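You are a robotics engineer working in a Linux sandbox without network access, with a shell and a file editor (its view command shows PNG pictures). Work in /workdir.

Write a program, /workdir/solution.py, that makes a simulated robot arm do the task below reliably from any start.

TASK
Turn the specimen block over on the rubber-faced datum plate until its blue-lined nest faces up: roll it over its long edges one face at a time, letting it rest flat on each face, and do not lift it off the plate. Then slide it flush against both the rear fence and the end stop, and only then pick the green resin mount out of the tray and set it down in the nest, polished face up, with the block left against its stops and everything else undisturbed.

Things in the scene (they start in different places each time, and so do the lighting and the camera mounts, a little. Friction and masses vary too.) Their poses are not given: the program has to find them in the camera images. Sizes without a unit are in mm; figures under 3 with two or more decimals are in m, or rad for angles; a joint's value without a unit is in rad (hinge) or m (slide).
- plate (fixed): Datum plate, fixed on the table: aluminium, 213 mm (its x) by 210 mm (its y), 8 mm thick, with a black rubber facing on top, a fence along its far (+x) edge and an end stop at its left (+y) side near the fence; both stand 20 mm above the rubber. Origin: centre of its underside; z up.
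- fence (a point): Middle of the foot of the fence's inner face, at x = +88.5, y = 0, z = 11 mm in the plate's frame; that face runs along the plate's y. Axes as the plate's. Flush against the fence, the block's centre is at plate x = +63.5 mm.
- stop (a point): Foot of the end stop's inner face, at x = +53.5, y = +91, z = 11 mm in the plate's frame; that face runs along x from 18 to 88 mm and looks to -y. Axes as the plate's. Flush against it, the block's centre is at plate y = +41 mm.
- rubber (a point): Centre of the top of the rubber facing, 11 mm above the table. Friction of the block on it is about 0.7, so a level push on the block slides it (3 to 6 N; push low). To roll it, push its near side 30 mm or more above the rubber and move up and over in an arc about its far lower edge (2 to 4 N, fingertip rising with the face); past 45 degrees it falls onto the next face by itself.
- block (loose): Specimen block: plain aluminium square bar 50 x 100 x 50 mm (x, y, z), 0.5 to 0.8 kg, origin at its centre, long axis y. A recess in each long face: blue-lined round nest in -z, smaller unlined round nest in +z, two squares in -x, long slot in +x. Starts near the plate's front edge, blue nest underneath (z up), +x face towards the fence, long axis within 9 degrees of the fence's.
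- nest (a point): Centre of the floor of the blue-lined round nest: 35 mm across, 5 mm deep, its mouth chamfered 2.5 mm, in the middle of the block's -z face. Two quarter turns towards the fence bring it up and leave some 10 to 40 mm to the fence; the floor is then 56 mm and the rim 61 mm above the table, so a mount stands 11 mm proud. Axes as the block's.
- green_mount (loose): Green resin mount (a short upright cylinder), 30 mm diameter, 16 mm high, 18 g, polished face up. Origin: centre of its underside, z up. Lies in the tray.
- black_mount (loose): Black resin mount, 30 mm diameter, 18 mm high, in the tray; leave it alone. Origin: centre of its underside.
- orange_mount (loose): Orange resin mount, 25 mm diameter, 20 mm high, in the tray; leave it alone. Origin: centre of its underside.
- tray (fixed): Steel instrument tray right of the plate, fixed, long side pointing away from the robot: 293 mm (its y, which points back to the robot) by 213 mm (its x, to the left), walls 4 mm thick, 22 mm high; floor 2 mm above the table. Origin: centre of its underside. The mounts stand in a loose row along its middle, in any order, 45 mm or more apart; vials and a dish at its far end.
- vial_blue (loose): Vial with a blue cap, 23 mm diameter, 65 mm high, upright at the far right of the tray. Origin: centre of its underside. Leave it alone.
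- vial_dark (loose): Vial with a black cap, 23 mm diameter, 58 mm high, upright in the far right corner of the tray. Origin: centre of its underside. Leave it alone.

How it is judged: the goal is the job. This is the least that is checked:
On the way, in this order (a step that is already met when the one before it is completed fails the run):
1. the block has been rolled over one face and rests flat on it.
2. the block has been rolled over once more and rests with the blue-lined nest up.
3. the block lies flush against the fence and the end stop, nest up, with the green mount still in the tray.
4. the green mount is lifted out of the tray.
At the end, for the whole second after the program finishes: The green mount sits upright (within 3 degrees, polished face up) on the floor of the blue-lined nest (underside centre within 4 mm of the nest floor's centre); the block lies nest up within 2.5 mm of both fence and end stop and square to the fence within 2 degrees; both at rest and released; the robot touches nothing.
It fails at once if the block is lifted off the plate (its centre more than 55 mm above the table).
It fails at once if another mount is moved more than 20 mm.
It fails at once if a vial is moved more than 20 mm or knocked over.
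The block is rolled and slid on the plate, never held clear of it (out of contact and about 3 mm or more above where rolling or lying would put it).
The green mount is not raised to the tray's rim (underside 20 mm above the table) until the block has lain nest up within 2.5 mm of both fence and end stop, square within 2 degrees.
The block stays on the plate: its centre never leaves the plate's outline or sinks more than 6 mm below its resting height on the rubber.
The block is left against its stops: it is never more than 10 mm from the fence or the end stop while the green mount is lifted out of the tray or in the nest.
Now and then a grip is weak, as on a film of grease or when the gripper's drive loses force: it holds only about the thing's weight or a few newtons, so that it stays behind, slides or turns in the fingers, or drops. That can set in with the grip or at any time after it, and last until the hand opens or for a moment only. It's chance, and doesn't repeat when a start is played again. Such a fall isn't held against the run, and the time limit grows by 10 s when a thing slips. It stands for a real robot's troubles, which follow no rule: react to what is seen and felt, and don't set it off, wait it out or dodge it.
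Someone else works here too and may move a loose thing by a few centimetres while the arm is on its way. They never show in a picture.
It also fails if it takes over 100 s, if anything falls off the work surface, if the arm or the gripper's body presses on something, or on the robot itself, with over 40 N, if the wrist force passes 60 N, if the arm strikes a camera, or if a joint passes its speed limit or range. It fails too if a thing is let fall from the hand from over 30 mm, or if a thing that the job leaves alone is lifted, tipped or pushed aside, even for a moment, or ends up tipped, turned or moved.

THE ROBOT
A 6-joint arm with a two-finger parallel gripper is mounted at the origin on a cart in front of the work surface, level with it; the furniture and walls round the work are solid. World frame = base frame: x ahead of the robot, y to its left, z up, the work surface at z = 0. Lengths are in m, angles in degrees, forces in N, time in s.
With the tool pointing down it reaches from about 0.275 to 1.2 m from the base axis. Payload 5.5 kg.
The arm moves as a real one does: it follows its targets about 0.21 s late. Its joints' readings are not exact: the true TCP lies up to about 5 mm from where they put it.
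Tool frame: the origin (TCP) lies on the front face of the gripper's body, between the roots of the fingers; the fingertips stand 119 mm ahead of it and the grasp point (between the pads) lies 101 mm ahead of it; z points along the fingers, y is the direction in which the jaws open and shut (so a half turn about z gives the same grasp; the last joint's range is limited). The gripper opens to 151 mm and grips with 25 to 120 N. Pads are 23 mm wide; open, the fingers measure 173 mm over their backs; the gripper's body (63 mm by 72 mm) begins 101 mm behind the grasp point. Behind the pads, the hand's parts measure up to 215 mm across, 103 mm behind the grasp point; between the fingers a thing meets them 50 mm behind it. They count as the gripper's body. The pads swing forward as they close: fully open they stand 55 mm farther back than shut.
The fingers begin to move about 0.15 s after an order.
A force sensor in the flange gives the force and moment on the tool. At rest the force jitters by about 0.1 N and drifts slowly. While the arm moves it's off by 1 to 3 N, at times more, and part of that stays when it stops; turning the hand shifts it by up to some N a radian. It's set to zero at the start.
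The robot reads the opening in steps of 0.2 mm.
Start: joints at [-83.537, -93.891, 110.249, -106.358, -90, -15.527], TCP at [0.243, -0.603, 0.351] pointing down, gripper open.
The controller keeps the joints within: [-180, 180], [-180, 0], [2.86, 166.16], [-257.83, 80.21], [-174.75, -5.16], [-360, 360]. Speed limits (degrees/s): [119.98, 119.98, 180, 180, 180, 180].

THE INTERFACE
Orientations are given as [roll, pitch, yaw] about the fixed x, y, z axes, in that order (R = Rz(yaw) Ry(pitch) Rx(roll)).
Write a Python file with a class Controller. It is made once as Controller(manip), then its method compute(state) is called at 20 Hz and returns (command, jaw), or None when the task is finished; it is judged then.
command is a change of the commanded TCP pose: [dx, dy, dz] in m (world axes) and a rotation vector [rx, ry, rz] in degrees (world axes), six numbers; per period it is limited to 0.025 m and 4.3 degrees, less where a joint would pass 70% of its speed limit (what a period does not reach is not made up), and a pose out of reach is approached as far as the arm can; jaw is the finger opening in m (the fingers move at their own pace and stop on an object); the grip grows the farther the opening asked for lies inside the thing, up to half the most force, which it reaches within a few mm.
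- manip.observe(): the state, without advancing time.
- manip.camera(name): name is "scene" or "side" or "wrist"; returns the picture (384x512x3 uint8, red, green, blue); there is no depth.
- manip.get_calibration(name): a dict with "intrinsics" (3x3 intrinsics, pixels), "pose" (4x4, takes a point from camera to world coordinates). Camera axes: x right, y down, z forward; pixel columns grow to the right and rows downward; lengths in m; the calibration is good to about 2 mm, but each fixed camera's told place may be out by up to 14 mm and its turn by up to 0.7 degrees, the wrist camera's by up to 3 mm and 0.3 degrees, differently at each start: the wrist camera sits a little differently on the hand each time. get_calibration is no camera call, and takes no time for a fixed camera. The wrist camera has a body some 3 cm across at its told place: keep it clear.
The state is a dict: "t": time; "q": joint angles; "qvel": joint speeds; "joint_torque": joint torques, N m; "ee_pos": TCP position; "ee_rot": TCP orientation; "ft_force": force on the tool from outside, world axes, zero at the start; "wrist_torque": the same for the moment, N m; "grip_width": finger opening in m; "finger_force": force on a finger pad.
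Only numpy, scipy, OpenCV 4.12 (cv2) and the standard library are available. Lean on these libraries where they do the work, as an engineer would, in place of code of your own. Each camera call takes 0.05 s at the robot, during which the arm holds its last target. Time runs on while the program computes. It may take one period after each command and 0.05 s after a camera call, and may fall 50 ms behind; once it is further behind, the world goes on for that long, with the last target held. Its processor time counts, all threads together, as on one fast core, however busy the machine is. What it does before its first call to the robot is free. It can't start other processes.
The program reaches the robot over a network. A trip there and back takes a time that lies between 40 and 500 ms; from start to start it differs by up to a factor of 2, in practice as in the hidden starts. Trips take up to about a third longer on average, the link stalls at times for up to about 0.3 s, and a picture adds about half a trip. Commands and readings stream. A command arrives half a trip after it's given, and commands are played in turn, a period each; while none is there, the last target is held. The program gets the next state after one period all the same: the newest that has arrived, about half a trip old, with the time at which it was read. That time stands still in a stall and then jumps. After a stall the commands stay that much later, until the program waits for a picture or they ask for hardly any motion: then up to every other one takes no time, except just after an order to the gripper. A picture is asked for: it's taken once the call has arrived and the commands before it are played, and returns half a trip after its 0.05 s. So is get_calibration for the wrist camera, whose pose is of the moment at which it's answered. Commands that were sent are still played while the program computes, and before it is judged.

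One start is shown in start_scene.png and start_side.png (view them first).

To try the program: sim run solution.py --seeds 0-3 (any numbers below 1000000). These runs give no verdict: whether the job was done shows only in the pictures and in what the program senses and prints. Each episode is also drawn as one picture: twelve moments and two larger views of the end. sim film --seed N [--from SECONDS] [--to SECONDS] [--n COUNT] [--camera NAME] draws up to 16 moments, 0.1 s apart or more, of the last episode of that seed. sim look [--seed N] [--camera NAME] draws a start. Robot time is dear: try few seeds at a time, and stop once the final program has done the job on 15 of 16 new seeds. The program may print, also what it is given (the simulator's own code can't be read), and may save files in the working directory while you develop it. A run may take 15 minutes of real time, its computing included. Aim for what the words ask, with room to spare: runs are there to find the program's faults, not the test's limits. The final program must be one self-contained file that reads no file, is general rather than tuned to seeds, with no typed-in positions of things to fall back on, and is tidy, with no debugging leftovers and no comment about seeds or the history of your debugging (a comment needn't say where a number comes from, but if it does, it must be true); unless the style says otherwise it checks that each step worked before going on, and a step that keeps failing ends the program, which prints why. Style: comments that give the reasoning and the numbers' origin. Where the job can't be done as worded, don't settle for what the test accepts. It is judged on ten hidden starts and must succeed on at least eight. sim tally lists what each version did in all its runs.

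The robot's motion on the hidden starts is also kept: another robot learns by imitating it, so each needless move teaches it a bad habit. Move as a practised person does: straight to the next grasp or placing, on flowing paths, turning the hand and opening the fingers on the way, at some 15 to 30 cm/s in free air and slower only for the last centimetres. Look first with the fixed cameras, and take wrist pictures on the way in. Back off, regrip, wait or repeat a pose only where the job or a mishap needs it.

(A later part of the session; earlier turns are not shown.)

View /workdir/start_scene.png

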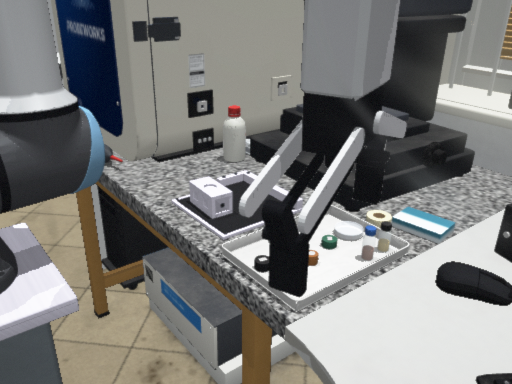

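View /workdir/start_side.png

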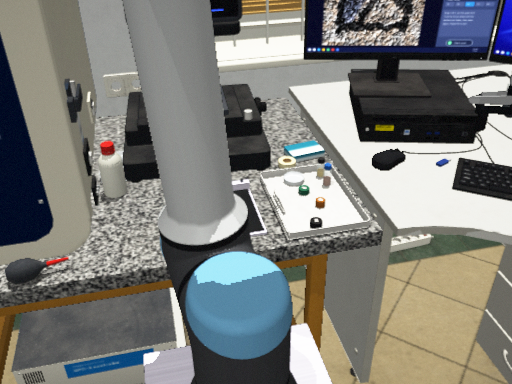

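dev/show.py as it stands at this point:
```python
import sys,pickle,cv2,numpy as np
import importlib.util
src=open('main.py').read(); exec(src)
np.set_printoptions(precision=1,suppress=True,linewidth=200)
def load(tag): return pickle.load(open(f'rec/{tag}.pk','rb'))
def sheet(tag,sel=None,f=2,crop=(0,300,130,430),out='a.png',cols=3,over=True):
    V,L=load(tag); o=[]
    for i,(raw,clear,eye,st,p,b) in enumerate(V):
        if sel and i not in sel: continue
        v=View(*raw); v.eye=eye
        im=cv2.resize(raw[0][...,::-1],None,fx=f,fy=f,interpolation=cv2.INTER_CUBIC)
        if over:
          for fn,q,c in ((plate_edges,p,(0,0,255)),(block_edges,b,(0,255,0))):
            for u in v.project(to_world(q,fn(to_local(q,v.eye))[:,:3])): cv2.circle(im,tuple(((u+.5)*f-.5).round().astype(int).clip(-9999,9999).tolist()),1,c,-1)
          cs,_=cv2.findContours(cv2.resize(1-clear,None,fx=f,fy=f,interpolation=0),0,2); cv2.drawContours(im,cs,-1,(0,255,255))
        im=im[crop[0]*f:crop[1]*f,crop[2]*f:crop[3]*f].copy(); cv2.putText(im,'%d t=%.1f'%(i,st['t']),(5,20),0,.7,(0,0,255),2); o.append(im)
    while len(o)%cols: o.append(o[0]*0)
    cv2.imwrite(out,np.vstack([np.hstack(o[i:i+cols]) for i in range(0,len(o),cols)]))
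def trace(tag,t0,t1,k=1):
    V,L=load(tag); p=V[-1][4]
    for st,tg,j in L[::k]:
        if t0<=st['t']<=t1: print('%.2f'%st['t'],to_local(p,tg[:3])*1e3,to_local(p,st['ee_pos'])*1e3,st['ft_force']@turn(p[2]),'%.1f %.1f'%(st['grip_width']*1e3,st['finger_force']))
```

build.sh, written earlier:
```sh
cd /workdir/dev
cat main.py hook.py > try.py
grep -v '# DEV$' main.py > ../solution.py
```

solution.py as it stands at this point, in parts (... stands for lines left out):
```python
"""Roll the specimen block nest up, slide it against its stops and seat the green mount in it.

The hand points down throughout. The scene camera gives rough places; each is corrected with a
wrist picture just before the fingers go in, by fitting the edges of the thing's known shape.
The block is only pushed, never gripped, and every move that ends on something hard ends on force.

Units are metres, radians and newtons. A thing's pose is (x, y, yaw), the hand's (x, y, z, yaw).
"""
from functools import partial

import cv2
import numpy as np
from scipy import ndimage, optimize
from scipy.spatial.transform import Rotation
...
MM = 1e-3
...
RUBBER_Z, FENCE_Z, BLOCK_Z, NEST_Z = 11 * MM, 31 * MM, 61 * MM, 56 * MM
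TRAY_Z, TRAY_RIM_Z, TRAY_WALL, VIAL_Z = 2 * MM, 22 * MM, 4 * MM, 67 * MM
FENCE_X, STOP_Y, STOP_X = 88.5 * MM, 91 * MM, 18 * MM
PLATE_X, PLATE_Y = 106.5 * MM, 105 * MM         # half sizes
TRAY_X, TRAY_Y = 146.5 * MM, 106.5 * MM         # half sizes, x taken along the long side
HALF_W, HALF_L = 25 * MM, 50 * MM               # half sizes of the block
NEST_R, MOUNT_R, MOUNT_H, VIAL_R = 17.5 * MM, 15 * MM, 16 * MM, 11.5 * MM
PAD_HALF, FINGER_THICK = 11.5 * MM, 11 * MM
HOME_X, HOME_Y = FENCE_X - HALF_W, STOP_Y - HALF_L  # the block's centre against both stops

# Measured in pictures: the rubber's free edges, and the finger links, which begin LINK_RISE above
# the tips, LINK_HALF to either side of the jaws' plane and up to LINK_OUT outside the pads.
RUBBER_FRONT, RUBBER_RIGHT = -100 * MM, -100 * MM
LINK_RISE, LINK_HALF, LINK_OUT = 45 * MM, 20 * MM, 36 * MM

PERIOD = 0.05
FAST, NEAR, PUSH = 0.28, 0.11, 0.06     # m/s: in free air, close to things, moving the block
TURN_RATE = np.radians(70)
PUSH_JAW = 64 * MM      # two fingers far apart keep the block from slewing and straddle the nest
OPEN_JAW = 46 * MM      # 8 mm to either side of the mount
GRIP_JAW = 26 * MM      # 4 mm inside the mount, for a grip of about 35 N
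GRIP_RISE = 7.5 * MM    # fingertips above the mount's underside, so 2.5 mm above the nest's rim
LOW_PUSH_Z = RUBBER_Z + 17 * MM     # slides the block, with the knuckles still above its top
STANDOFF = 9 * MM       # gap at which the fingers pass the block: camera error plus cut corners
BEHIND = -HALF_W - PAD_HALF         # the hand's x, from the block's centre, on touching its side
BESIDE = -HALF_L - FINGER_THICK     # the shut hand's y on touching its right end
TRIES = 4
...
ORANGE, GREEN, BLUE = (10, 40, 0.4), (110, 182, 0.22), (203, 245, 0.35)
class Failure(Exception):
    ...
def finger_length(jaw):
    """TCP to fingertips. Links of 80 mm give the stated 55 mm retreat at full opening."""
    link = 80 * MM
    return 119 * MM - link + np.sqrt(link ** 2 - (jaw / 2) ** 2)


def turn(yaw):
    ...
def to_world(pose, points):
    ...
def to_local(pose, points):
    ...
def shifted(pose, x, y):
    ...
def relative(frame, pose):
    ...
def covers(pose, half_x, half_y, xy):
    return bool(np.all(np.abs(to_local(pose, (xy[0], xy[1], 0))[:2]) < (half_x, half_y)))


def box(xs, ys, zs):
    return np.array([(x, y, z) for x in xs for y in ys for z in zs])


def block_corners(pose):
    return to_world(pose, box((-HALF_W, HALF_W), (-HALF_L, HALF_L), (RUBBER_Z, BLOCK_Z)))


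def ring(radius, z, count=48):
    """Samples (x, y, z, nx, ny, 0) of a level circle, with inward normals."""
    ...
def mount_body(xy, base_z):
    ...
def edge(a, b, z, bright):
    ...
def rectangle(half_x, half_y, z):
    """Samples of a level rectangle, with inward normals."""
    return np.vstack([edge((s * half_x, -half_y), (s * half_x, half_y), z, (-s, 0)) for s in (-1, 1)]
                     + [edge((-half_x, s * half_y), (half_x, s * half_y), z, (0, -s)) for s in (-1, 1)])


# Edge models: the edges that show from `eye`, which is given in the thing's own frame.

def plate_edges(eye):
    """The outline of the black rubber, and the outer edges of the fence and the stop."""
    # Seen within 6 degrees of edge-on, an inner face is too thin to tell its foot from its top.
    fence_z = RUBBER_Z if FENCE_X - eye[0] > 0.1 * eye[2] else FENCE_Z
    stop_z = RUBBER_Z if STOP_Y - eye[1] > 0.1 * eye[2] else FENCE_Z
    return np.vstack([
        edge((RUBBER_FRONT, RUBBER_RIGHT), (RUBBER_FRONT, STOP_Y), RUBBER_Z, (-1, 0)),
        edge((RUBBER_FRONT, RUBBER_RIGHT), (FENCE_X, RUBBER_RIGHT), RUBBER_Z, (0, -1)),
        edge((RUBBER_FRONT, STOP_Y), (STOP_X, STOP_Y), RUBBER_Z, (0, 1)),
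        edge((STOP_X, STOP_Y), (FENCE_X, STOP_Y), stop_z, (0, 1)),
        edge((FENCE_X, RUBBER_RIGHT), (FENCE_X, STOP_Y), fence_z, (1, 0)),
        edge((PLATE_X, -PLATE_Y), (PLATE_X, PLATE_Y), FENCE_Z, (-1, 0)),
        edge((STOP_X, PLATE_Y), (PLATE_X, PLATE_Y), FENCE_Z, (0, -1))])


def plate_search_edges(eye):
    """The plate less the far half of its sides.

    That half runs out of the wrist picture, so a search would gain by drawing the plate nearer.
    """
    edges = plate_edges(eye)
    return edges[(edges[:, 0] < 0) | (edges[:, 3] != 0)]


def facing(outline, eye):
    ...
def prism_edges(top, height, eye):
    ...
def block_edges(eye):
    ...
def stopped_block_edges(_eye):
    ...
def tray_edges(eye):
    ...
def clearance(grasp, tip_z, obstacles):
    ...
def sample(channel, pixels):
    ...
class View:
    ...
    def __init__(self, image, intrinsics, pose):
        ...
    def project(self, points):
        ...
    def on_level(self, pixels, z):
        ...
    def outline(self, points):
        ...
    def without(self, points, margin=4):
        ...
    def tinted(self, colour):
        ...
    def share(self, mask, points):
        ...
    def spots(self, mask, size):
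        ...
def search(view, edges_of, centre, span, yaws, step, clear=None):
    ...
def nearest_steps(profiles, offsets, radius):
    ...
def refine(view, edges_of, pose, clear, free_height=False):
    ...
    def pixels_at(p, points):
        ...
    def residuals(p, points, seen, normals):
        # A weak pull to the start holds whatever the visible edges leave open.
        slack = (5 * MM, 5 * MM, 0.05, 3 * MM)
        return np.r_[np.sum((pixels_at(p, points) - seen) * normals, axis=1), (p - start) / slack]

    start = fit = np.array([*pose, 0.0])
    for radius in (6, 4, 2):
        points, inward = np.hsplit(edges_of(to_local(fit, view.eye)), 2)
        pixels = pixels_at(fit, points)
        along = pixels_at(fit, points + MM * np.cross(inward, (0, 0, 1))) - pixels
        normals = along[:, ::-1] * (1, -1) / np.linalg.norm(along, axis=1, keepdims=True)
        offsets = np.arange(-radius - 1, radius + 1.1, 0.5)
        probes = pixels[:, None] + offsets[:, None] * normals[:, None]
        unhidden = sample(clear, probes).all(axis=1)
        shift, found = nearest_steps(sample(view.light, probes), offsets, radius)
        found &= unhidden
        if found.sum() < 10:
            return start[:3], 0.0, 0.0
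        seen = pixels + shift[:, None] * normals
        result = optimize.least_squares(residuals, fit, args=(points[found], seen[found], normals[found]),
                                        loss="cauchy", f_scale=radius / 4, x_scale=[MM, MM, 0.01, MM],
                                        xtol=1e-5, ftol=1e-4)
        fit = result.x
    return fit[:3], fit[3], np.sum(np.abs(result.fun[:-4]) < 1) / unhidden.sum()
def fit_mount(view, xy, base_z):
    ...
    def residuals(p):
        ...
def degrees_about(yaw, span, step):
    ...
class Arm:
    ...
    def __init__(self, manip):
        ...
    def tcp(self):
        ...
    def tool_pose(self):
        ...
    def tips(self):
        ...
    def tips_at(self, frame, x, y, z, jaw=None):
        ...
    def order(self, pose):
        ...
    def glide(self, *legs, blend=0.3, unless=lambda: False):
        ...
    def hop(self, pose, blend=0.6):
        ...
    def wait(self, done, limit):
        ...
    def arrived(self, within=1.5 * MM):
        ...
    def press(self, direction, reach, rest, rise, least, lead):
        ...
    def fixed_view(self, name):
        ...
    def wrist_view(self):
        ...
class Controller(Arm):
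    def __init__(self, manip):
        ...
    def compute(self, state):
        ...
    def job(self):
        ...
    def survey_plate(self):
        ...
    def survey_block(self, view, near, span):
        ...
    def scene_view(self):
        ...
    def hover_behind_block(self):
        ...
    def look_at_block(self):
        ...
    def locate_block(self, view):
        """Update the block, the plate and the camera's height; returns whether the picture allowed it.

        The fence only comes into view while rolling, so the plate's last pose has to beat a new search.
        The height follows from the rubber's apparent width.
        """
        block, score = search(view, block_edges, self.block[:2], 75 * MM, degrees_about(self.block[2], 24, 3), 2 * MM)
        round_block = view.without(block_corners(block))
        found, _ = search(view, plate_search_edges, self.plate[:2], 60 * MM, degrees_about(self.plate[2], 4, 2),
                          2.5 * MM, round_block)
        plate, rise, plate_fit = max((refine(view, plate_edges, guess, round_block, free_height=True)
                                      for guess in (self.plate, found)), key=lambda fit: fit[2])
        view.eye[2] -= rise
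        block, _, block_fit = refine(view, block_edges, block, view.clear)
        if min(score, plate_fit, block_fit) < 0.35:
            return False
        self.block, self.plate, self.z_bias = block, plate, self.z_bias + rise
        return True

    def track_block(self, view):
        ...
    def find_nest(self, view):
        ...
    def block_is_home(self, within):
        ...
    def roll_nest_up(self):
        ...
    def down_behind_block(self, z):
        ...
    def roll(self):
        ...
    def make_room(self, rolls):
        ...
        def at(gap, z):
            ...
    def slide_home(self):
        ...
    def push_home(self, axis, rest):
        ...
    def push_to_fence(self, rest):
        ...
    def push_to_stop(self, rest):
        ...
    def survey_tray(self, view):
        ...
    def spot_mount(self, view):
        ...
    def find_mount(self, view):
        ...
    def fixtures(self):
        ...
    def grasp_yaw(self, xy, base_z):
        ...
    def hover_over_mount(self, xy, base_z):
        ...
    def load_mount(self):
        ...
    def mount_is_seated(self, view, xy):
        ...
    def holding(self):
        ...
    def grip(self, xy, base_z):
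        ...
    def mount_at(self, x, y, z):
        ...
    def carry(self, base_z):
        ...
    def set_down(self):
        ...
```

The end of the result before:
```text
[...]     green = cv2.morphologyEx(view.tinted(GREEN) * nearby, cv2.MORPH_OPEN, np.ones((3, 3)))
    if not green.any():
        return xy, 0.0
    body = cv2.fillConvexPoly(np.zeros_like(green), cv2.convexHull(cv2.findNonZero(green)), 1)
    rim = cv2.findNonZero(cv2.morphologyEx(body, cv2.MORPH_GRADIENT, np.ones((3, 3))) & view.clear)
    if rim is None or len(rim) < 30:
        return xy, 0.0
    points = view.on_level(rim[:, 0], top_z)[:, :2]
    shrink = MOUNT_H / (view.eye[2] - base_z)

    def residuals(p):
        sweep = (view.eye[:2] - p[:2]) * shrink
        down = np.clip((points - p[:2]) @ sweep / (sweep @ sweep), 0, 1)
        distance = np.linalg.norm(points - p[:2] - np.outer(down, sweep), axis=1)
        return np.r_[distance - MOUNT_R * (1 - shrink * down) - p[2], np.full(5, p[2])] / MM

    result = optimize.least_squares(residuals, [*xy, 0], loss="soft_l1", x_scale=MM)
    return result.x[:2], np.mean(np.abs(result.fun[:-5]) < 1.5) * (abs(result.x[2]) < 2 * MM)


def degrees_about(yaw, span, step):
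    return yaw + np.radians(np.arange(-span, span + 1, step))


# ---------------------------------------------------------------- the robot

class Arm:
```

```bash
cd /workdir/dev; cat > t12.py <<'E'
import show,pickle,numpy as np,cv2
np.set_printoptions(precision=4,suppress=True)
g={}; exec(show.src.replace("        fit = result.x\n","        fit = result.x; LOG.append((fit,points[found],result.fun[:-4],seen[found],result.status,result.nfev))\n"),g); g['LOG']=LOG=[]
V,L=pickle.load(open('rec/10006.pk','rb')); raw,clear,eye,st,p,b=V[4]; v=g['View'](*raw); v.clear=clear
g['refine'](v,g['plate_edges'],V[3][4],v.without(g['block_corners'](b)))
for fit,pts,r,seen,s,n in LOG:
    print(fit,s,n)
    for name,m in (('right',pts[:,1]<-.0999),('left',abs(pts[:,1]-.091)<1e-5),('stopout',pts[:,1]>.1049),('fin',abs(pts[:,0]-.0885)<1e-5),('fout',pts[:,0]>.1064)):
        print('  ',name,m.sum(),r[m].round(1)[::3])
E
python3 t12.py
```

```text
[ 0.55   -0.0168  0.0098  0.    ] 4 5
   right 17 [-1.2 -1.1 -1.  -1.1 -1.1 -1. ]
   left 36 [ 0.3 -0.6 -0.5 -0.6 -0.7 -0.8 -0.7 -0.8 -0.7 -0.7 -0.6 -0.5]
   stopout 6 [-1.2 -0.6]
   fin 29 [-2.3 -1.2 -1.1 -1.1 -0.9 -0.8 -0.7 -0.7 -0.7 -0.6]
   fout 70 [ 0.1  0.1  0.2 -0.1 -0.1 -0.2 -0.2 -0.3 -0.3 -0.4 -0.3 -0.2 -0.2 -0.4 -0.6 -0.4 -0.   0.1 -0.1 -0.6 -0.2 -0.5  0.2  0.7]
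[ 0.55   -0.0167  0.0092  0.    ] 2 3
   right 18 [-1.3 -1.2 -1.2 -1.1 -1.2 -1. ]
   left 36 [ 0.5 -0.4 -0.4 -0.5 -0.5 -0.7 -0.7 -0.7 -0.5 -0.6 -0.5 -0.4]
   stopout 6 [-1.3 -0.7]
   fin 28 [-2.2 -1.1 -1.1 -1.1 -0.8 -0.8 -0.7 -0.7 -0.6 -0.6]
   fout 70 [ 0.2  0.1  0.4 -0.  -0.2 -0.1 -0.1 -0.2 -0.2 -0.3 -0.3 -0.3 -0.3 -0.4  0.1  0.9  1.   0.2 -0.2 -0.5 -0.2  0.1 -0.2  0.3]
[ 0.5499 -0.0163  0.0099  0.    ] 2 6
   right 18 [-1.7 -1.6 -1.6 -1.6 -1.7 -1.5]
   left 36 [ 0.8 -0.2 -0.1 -0.1 -0.2 -0.4 -0.3 -0.3 -0.2 -0.2 -0.1 -0. ]
   stopout 6 [-1.7 -1.2]
   fin 28 [-1.9 -1.1 -1.1 -1.1 -0.8 -0.8 -0.7 -0.7 -0.7 -0.7]
   fout 70 [ 0.1  0.1  0.4 -0.  -0.1 -0.1 -0.1 -0.2 -0.2 -0.2 -0.3 -0.2 -0.2 -0.4  0.2  1.   1.   0.3 -0.1 -0.3 -0.2  0.3 -0.1  0.4]
```

```bash
cd /workdir/dev; python3 - <<'E'
exec(open('ed.py').read())
rep("Links of 80 mm give the stated 55 mm retreat at full opening.","Links of 80 mm give close to the stated 55 mm retreat at full opening.")
rep("# Measured in pictures: the rubber's","# Estimated from pictures: the rubber's")
rep("The block is only pushed, never gripped, and every move that ends on something hard ends on force.","The block is only pushed, never gripped. The pushes against the stops and the setting down end on force.")
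save()
E
sh build.sh; cd ..; grep -n "DEV\|print" solution.py; sim run solution.py --seeds 100-107
```

```text
494:            print(f"Stopped: {failure}.")
502:        print("Done: the green mount sits in the nest and the block lies against its stops.")
792:                print("The mount is not in the fingers; looking for it.")
seed 100: ran (29.07 s, 0.49 s of it while the program computed)
  peaks (forces smoothed over 0.04 s; joint_speed as a share of its limit): {'wrist_N': 23.03, 'joint_speed': 0.3}
  printed:
    Done: the green mount sits in the nest and the block lies against its stops.
seed 101: ran (29.64 s, 0.51 s of it while the program computed)
  peaks (forces smoothed over 0.04 s; joint_speed as a share of its limit): {'wrist_N': 19.84, 'joint_speed': 0.3}
  printed:
    Done: the green mount sits in the nest and the block lies against its stops.
seed 102: ran (28.94 s, 0.52 s of it while the program computed)
  peaks (forces smoothed over 0.04 s; joint_speed as a share of its limit): {'wrist_N': 26.48, 'joint_speed': 0.31}
  printed:
    Done: the green mount sits in the nest and the block lies against its stops.
seed 103: ran (29.28 s, 0.54 s of it while the program computed)
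  peaks (forces smoothed over 0.04 s; joint_speed as a share of its limit): {'wrist_N': 21.93, 'joint_speed': 0.27}
  printed:
    Done: the green mount sits in the nest and the block lies against its stops.
seed 104: ran (29.14 s, 0.47 s of it while the program computed)
  peaks (forces smoothed over 0.04 s; joint_speed as a share of its limit): {'wrist_N': 21.99, 'joint_speed': 0.31}
  printed:
    Done: the green mount sits in the nest and the block lies against its stops.
seed 105: ran (29.2 s, 0.53 s of it while the program computed)
  peaks (forces smoothed over 0.04 s; joint_speed as a share of its limit): {'wrist_N': 19.53, 'joint_speed': 0.32}
  printed:
    Done: the green mount sits in the nest and the block lies against its stops.
seed 106: ran (28.75 s, 0.53 s of it while the program computed)
  peaks (forces smoothed over 0.04 s; joint_speed as a share of its limit): {'wrist_N': 24.3, 'joint_speed': 0.28}
  printed:
    Done: the green mount sits in the nest and the block lies against its stops.
seed 107: ran (27.66 s, 0.53 s of it while the program computed)
  peaks (forces smoothed over 0.04 s; joint_speed as a share of its limit): {'wrist_N': 26.49, 'joint_speed': 0.28}
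  printed:
    Done: the green mount sits in the nest and the block lies against its stops.
seed 100 drawn, picture: /workdir/pics/film_64_100.png
seed 101 drawn, picture: /workdir/pics/film_64_101.png
seed 102 drawn, picture: /workdir/pics/film_64_102.png
seed 103 drawn, picture: /workdir/pics/film_64_103.png
seed 104 drawn, picture: /workdir/pics/film_64_104.png
seed 105 drawn, picture: /workdir/pics/film_64_105.png
seed 106 drawn, picture: /workdir/pics/film_64_106.png
seed 107 drawn, picture: /workdir/pics/film_64_107.png
8 run
```

```bash
cd /workdir; sim run solution.py --seeds 108-115 | grep -v drawn; python3 -c "
import cv2,glob,numpy as np
o=[]
for s in range(100,116):
  im=cv2.imread(sorted(glob.glob(f'pics/film_*_{s}.png'))[-1]); c=cv2.resize(im[675+80:675+260,210:435],None,fx=2,fy=2,interpolation=cv2.INTER_CUBIC); cv2.putText(c,str(s),(5,25),0,.8,(0,0,255),2); o.append(c)
cv2.imwrite('dev/a.png',np.vstack([np.hstack(o[i:i+4]) for i in range(0,16,4)]))"; sim film --seed 100 --from 4.6 --to 10.6 --n 16 --camera side
```

View /workdir/dev/a.png

```text
seed 108: ran (29.08 s, 0.53 s of it while the program computed)
  peaks (forces smoothed over 0.04 s; joint_speed as a share of its limit): {'wrist_N': 22.59, 'joint_speed': 0.3}
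  printed:
    Done: the green mount sits in the nest and the block lies against its stops.
seed 109: ran (29.31 s, 0.54 s of it while the program computed)
  peaks (forces smoothed over 0.04 s; joint_speed as a share of its limit): {'wrist_N': 23.45, 'joint_speed': 0.31}
  printed:
    Done: the green mount sits in the nest and the block lies against its stops.
seed 110: ran (28.37 s, 0.56 s of it while the program computed)
  peaks (forces smoothed over 0.04 s; joint_speed as a share of its limit): {'wrist_N': 21.8, 'joint_speed': 0.3}
  printed:
    Done: the green mount sits in the nest and the block lies against its stops.
seed 111: ran (29.19 s, 0.52 s of it while the program computed)
  peaks (forces smoothed over 0.04 s; joint_speed as a share of its limit): {'wrist_N': 23.11, 'joint_speed': 0.29}
  printed:
    Done: the green mount sits in the nest and the block lies against its stops.
seed 112: ran (28.84 s, 0.53 s of it while the program computed)
  peaks (forces smoothed over 0.04 s; joint_speed as a share of its limit): {'wrist_N': 21.7, 'joint_speed': 0.32}
  printed:
    Done: the green mount sits in the nest and the block lies against its stops.
seed 113: ran (28.19 s, 0.54 s of it while the program computed)
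  peaks (forces smoothed over 0.04 s; joint_speed as a share of its limit): {'wrist_N': 23.12, 'joint_speed': 0.31}
  printed:
    Done: the green mount sits in the nest and the block lies against its stops.
seed 114: ran (29.5 s, 0.53 s of it while the program computed)
  peaks (forces smoothed over 0.04 s; joint_speed as a share of its limit): {'wrist_N': 21.41, 'joint_speed': 0.3}
  printed:
    Done: the green mount sits in the nest and the block lies against its stops.
seed 115: ran (28.72 s, 0.53 s of it while the program computed)
  peaks (forces smoothed over 0.04 s; joint_speed as a share of its limit): {'wrist_N': 24.67, 'joint_speed': 0.29}
  printed:
    Done: the green mount sits in the nest and the block lies against its stops.
8 run
picture: /workdir/pics/part_2_100.png
```

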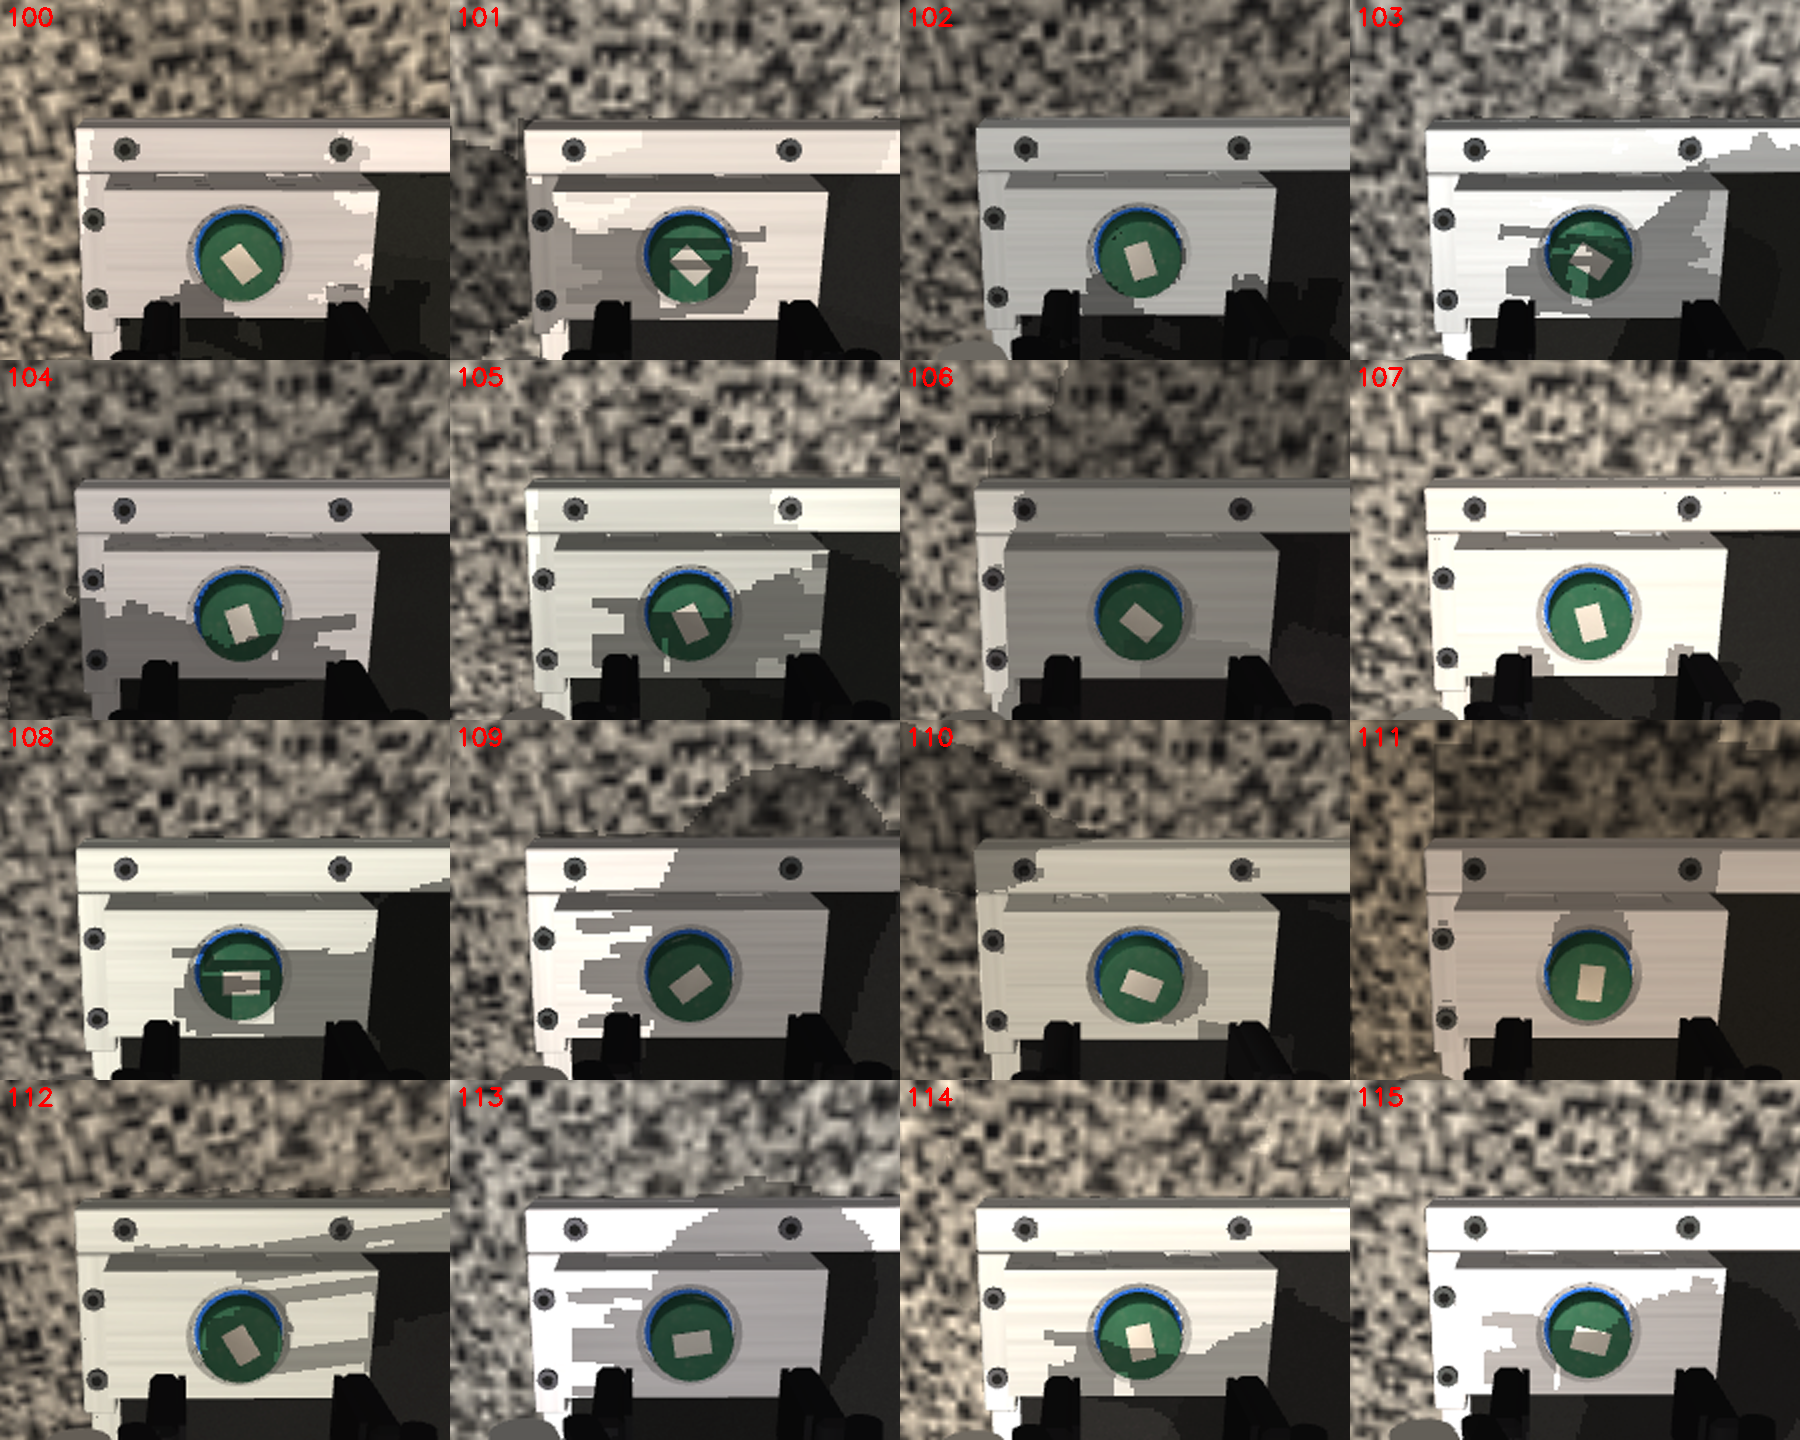

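View /workdir/pics/part_2_100.png

```bash
cd /workdir; python3 -c "
import cv2,glob,numpy as np
o=[]
for s in range(100,116):
  im=cv2.imread(sorted(glob.glob(f'pics/film_*_{s}.png'))[-1])
  a=im[0:225,600:900]; b=im[450:675,900:1200]
  c=cv2.resize(np.vstack([x[100:185,110:260] for x in (a,b)]),None,fx=3,fy=2.5,interpolation=cv2.INTER_CUBIC); cv2.putText(c,str(s),(5,25),0,.8,(0,0,255),2); o.append(c)
cv2.imwrite('dev/a.png',np.vstack([np.hstack(o[i:i+4]) for i in range(0,16,4)]))"; sim tally | tail -25
```

View /workdir/dev/a.png

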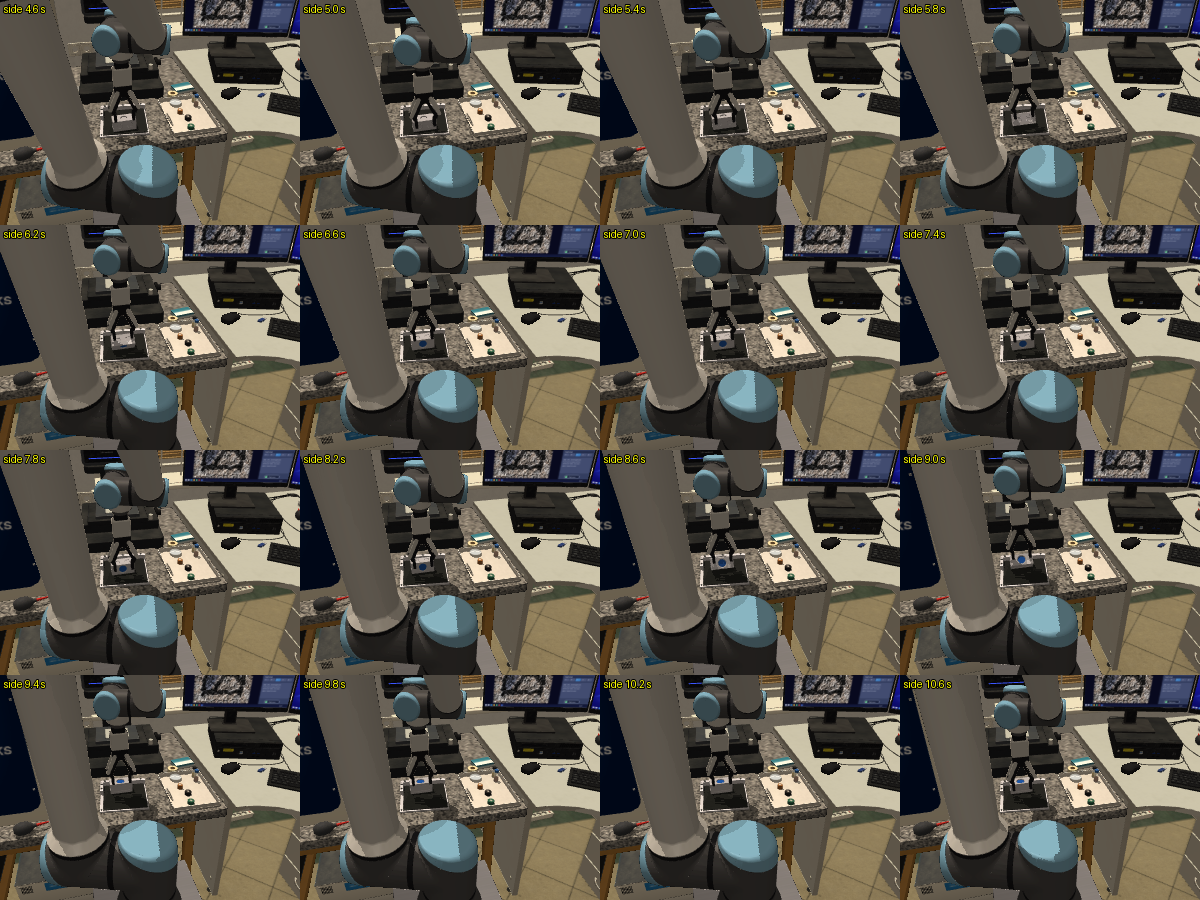

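```text
versions 1-1: 2 runs
version 2, dev/probe2.py: 1 runs, on seeds 2; peak wrist force 1 N, highest fall 0 mm, largest shift of a thing to be left alone 0 mm
version 3, dev/probe.py: 12 runs, on seeds 3-14; peak wrist force 0 N, highest fall 0 mm, largest shift of a thing to be left alone 0 mm
version 4, dev/try.py: 1 runs, on seeds 2; peak wrist force 15 N, highest fall 1 mm, largest shift of a thing to be left alone 0 mm
version 5, dev/try.py: 2 runs, on seeds 2-3; peak wrist force 41 N, highest fall 2 mm, largest shift of a thing to be left alone 0 mm
version 6, dev/try2.py: 4 runs, on seeds 2-5; peak wrist force 28 N, highest fall 2 mm, largest shift of a thing to be left alone 0 mm
version 7, dev/try2.py: 4 runs, on seeds 2-5; peak wrist force 38 N, highest fall 2 mm, largest shift of a thing to be left alone 0 mm
version 8, dev/try2.py: 8 runs, on seeds 6-13; peak wrist force 38 N, highest fall 2 mm, largest shift of a thing to be left alone 0 mm
version 9, dev/try2.py: 6 runs, on seeds 11,14-18; peak wrist force 65 N, highest fall 40 mm, largest shift of a thing to be left alone 0 mm
version 10, dev/try.py: 8 runs, on seeds 20-27; peak wrist force 26 N, highest fall 2 mm, largest shift of a thing to be left alone 0 mm
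version 11, dev/try2.py: 6 runs, on seeds 20,22,28-31; peak wrist force 62 N, highest fall 48 mm, largest shift of a thing to be left alone 0 mm
version 12, dev/try2.py: 2 runs, on seeds 20,29; peak wrist force 22 N, highest fall 1 mm, largest shift of a thing to be left alone 0 mm
version 13, solution.py as it stands: 16 runs, on seeds 100-115; peak wrist force 26 N, highest fall 2 mm, largest shift of a thing to be left alone 0 mm
```

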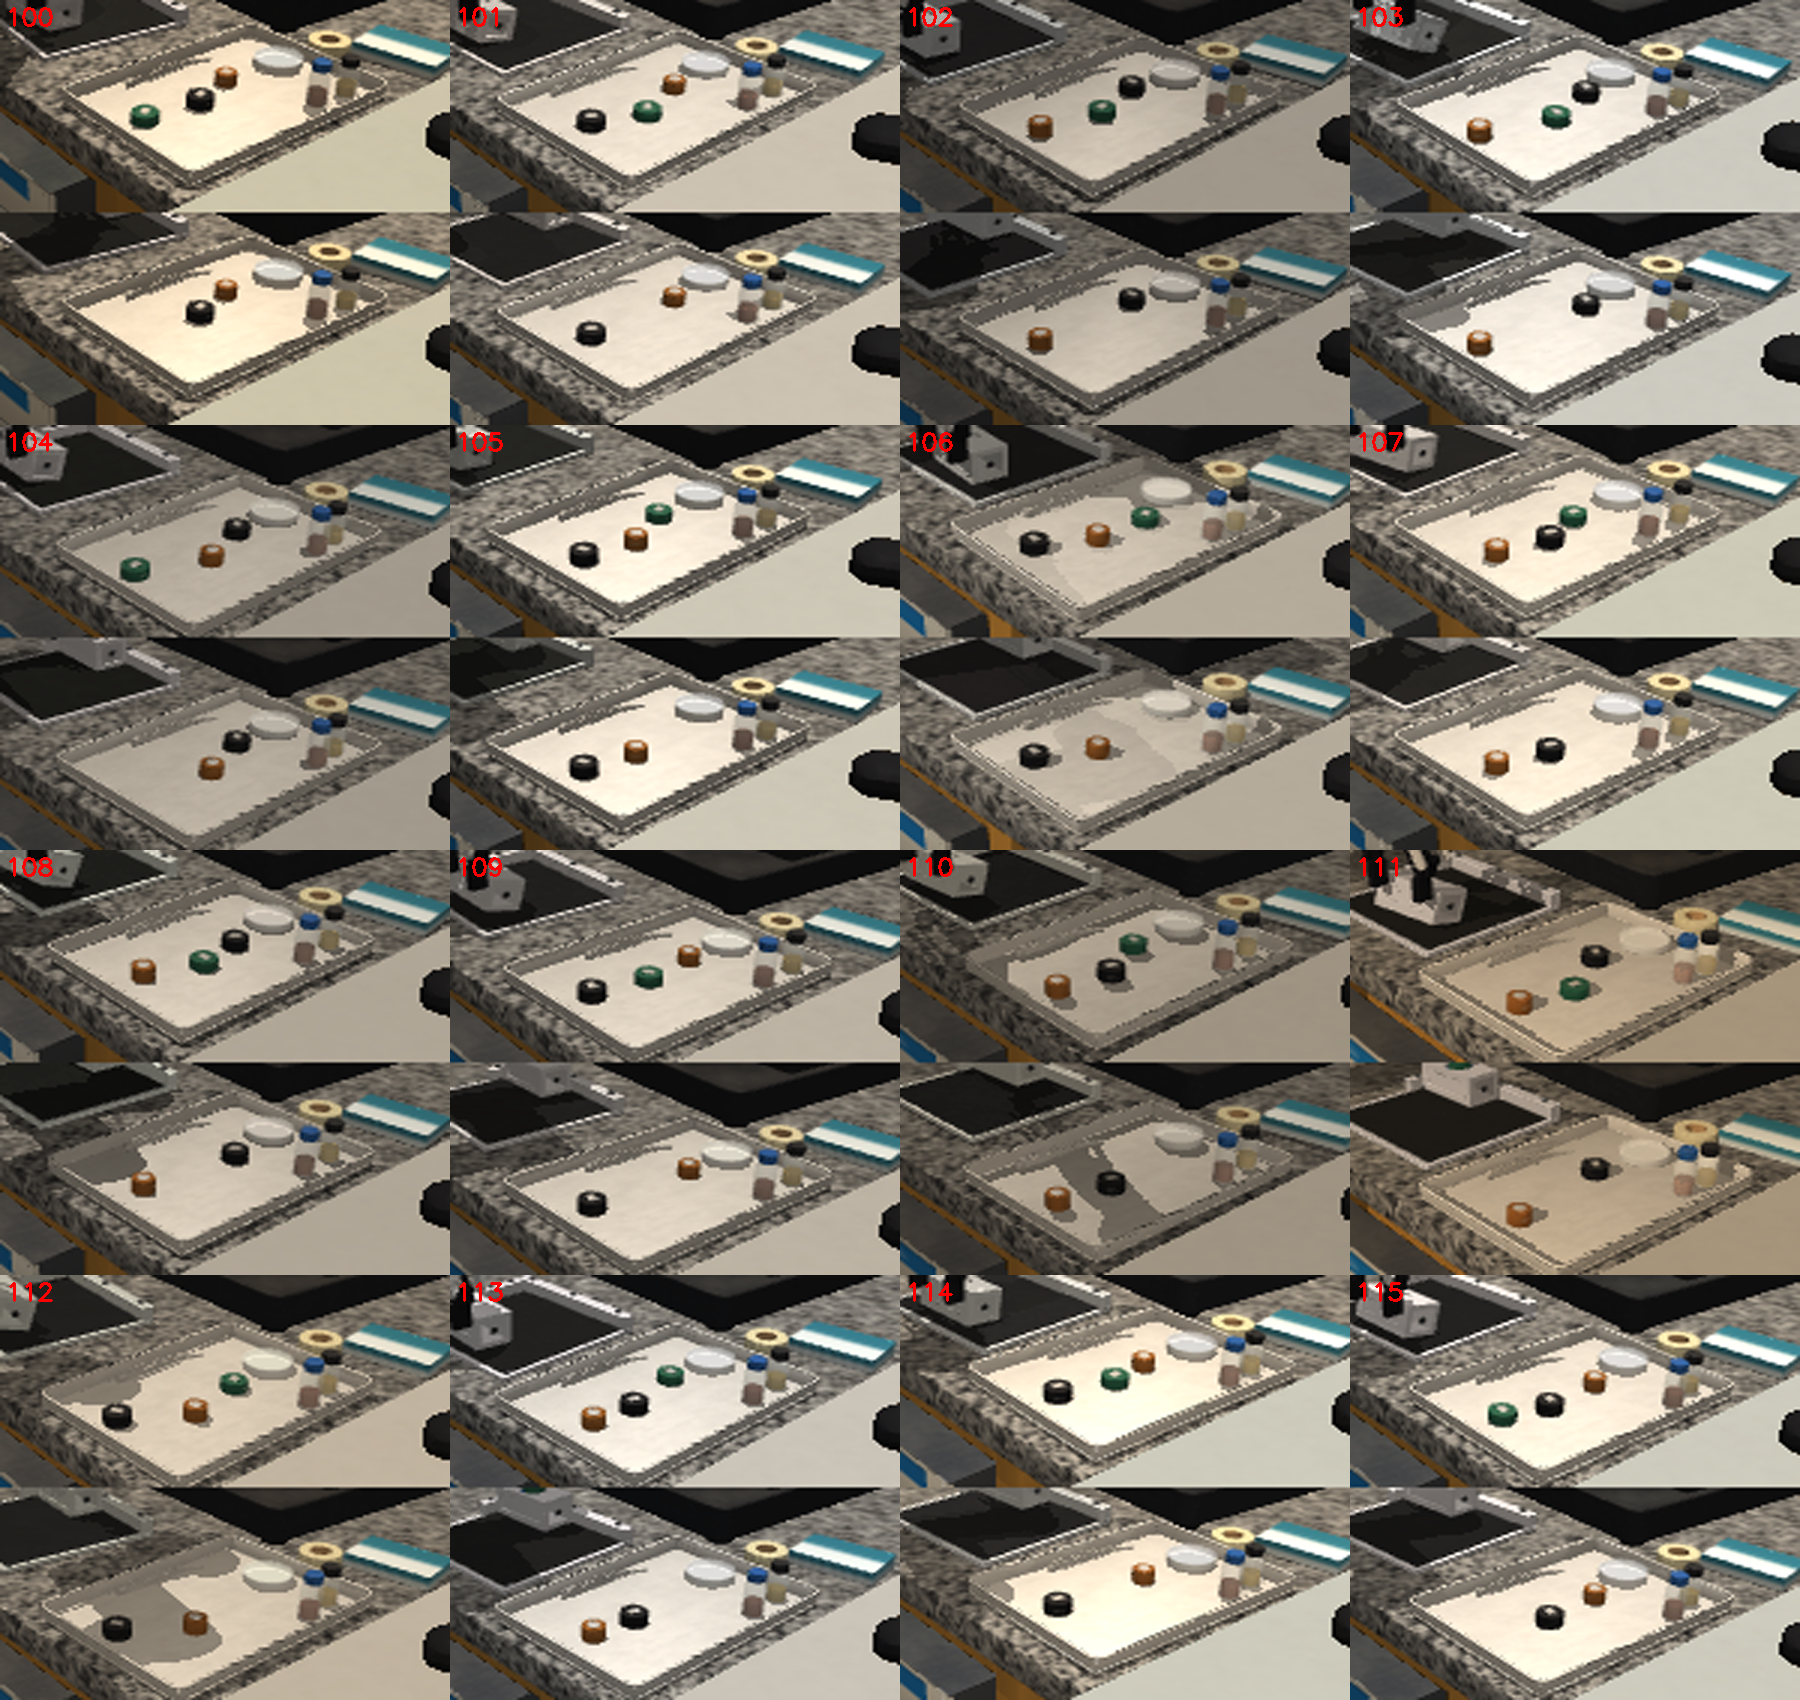

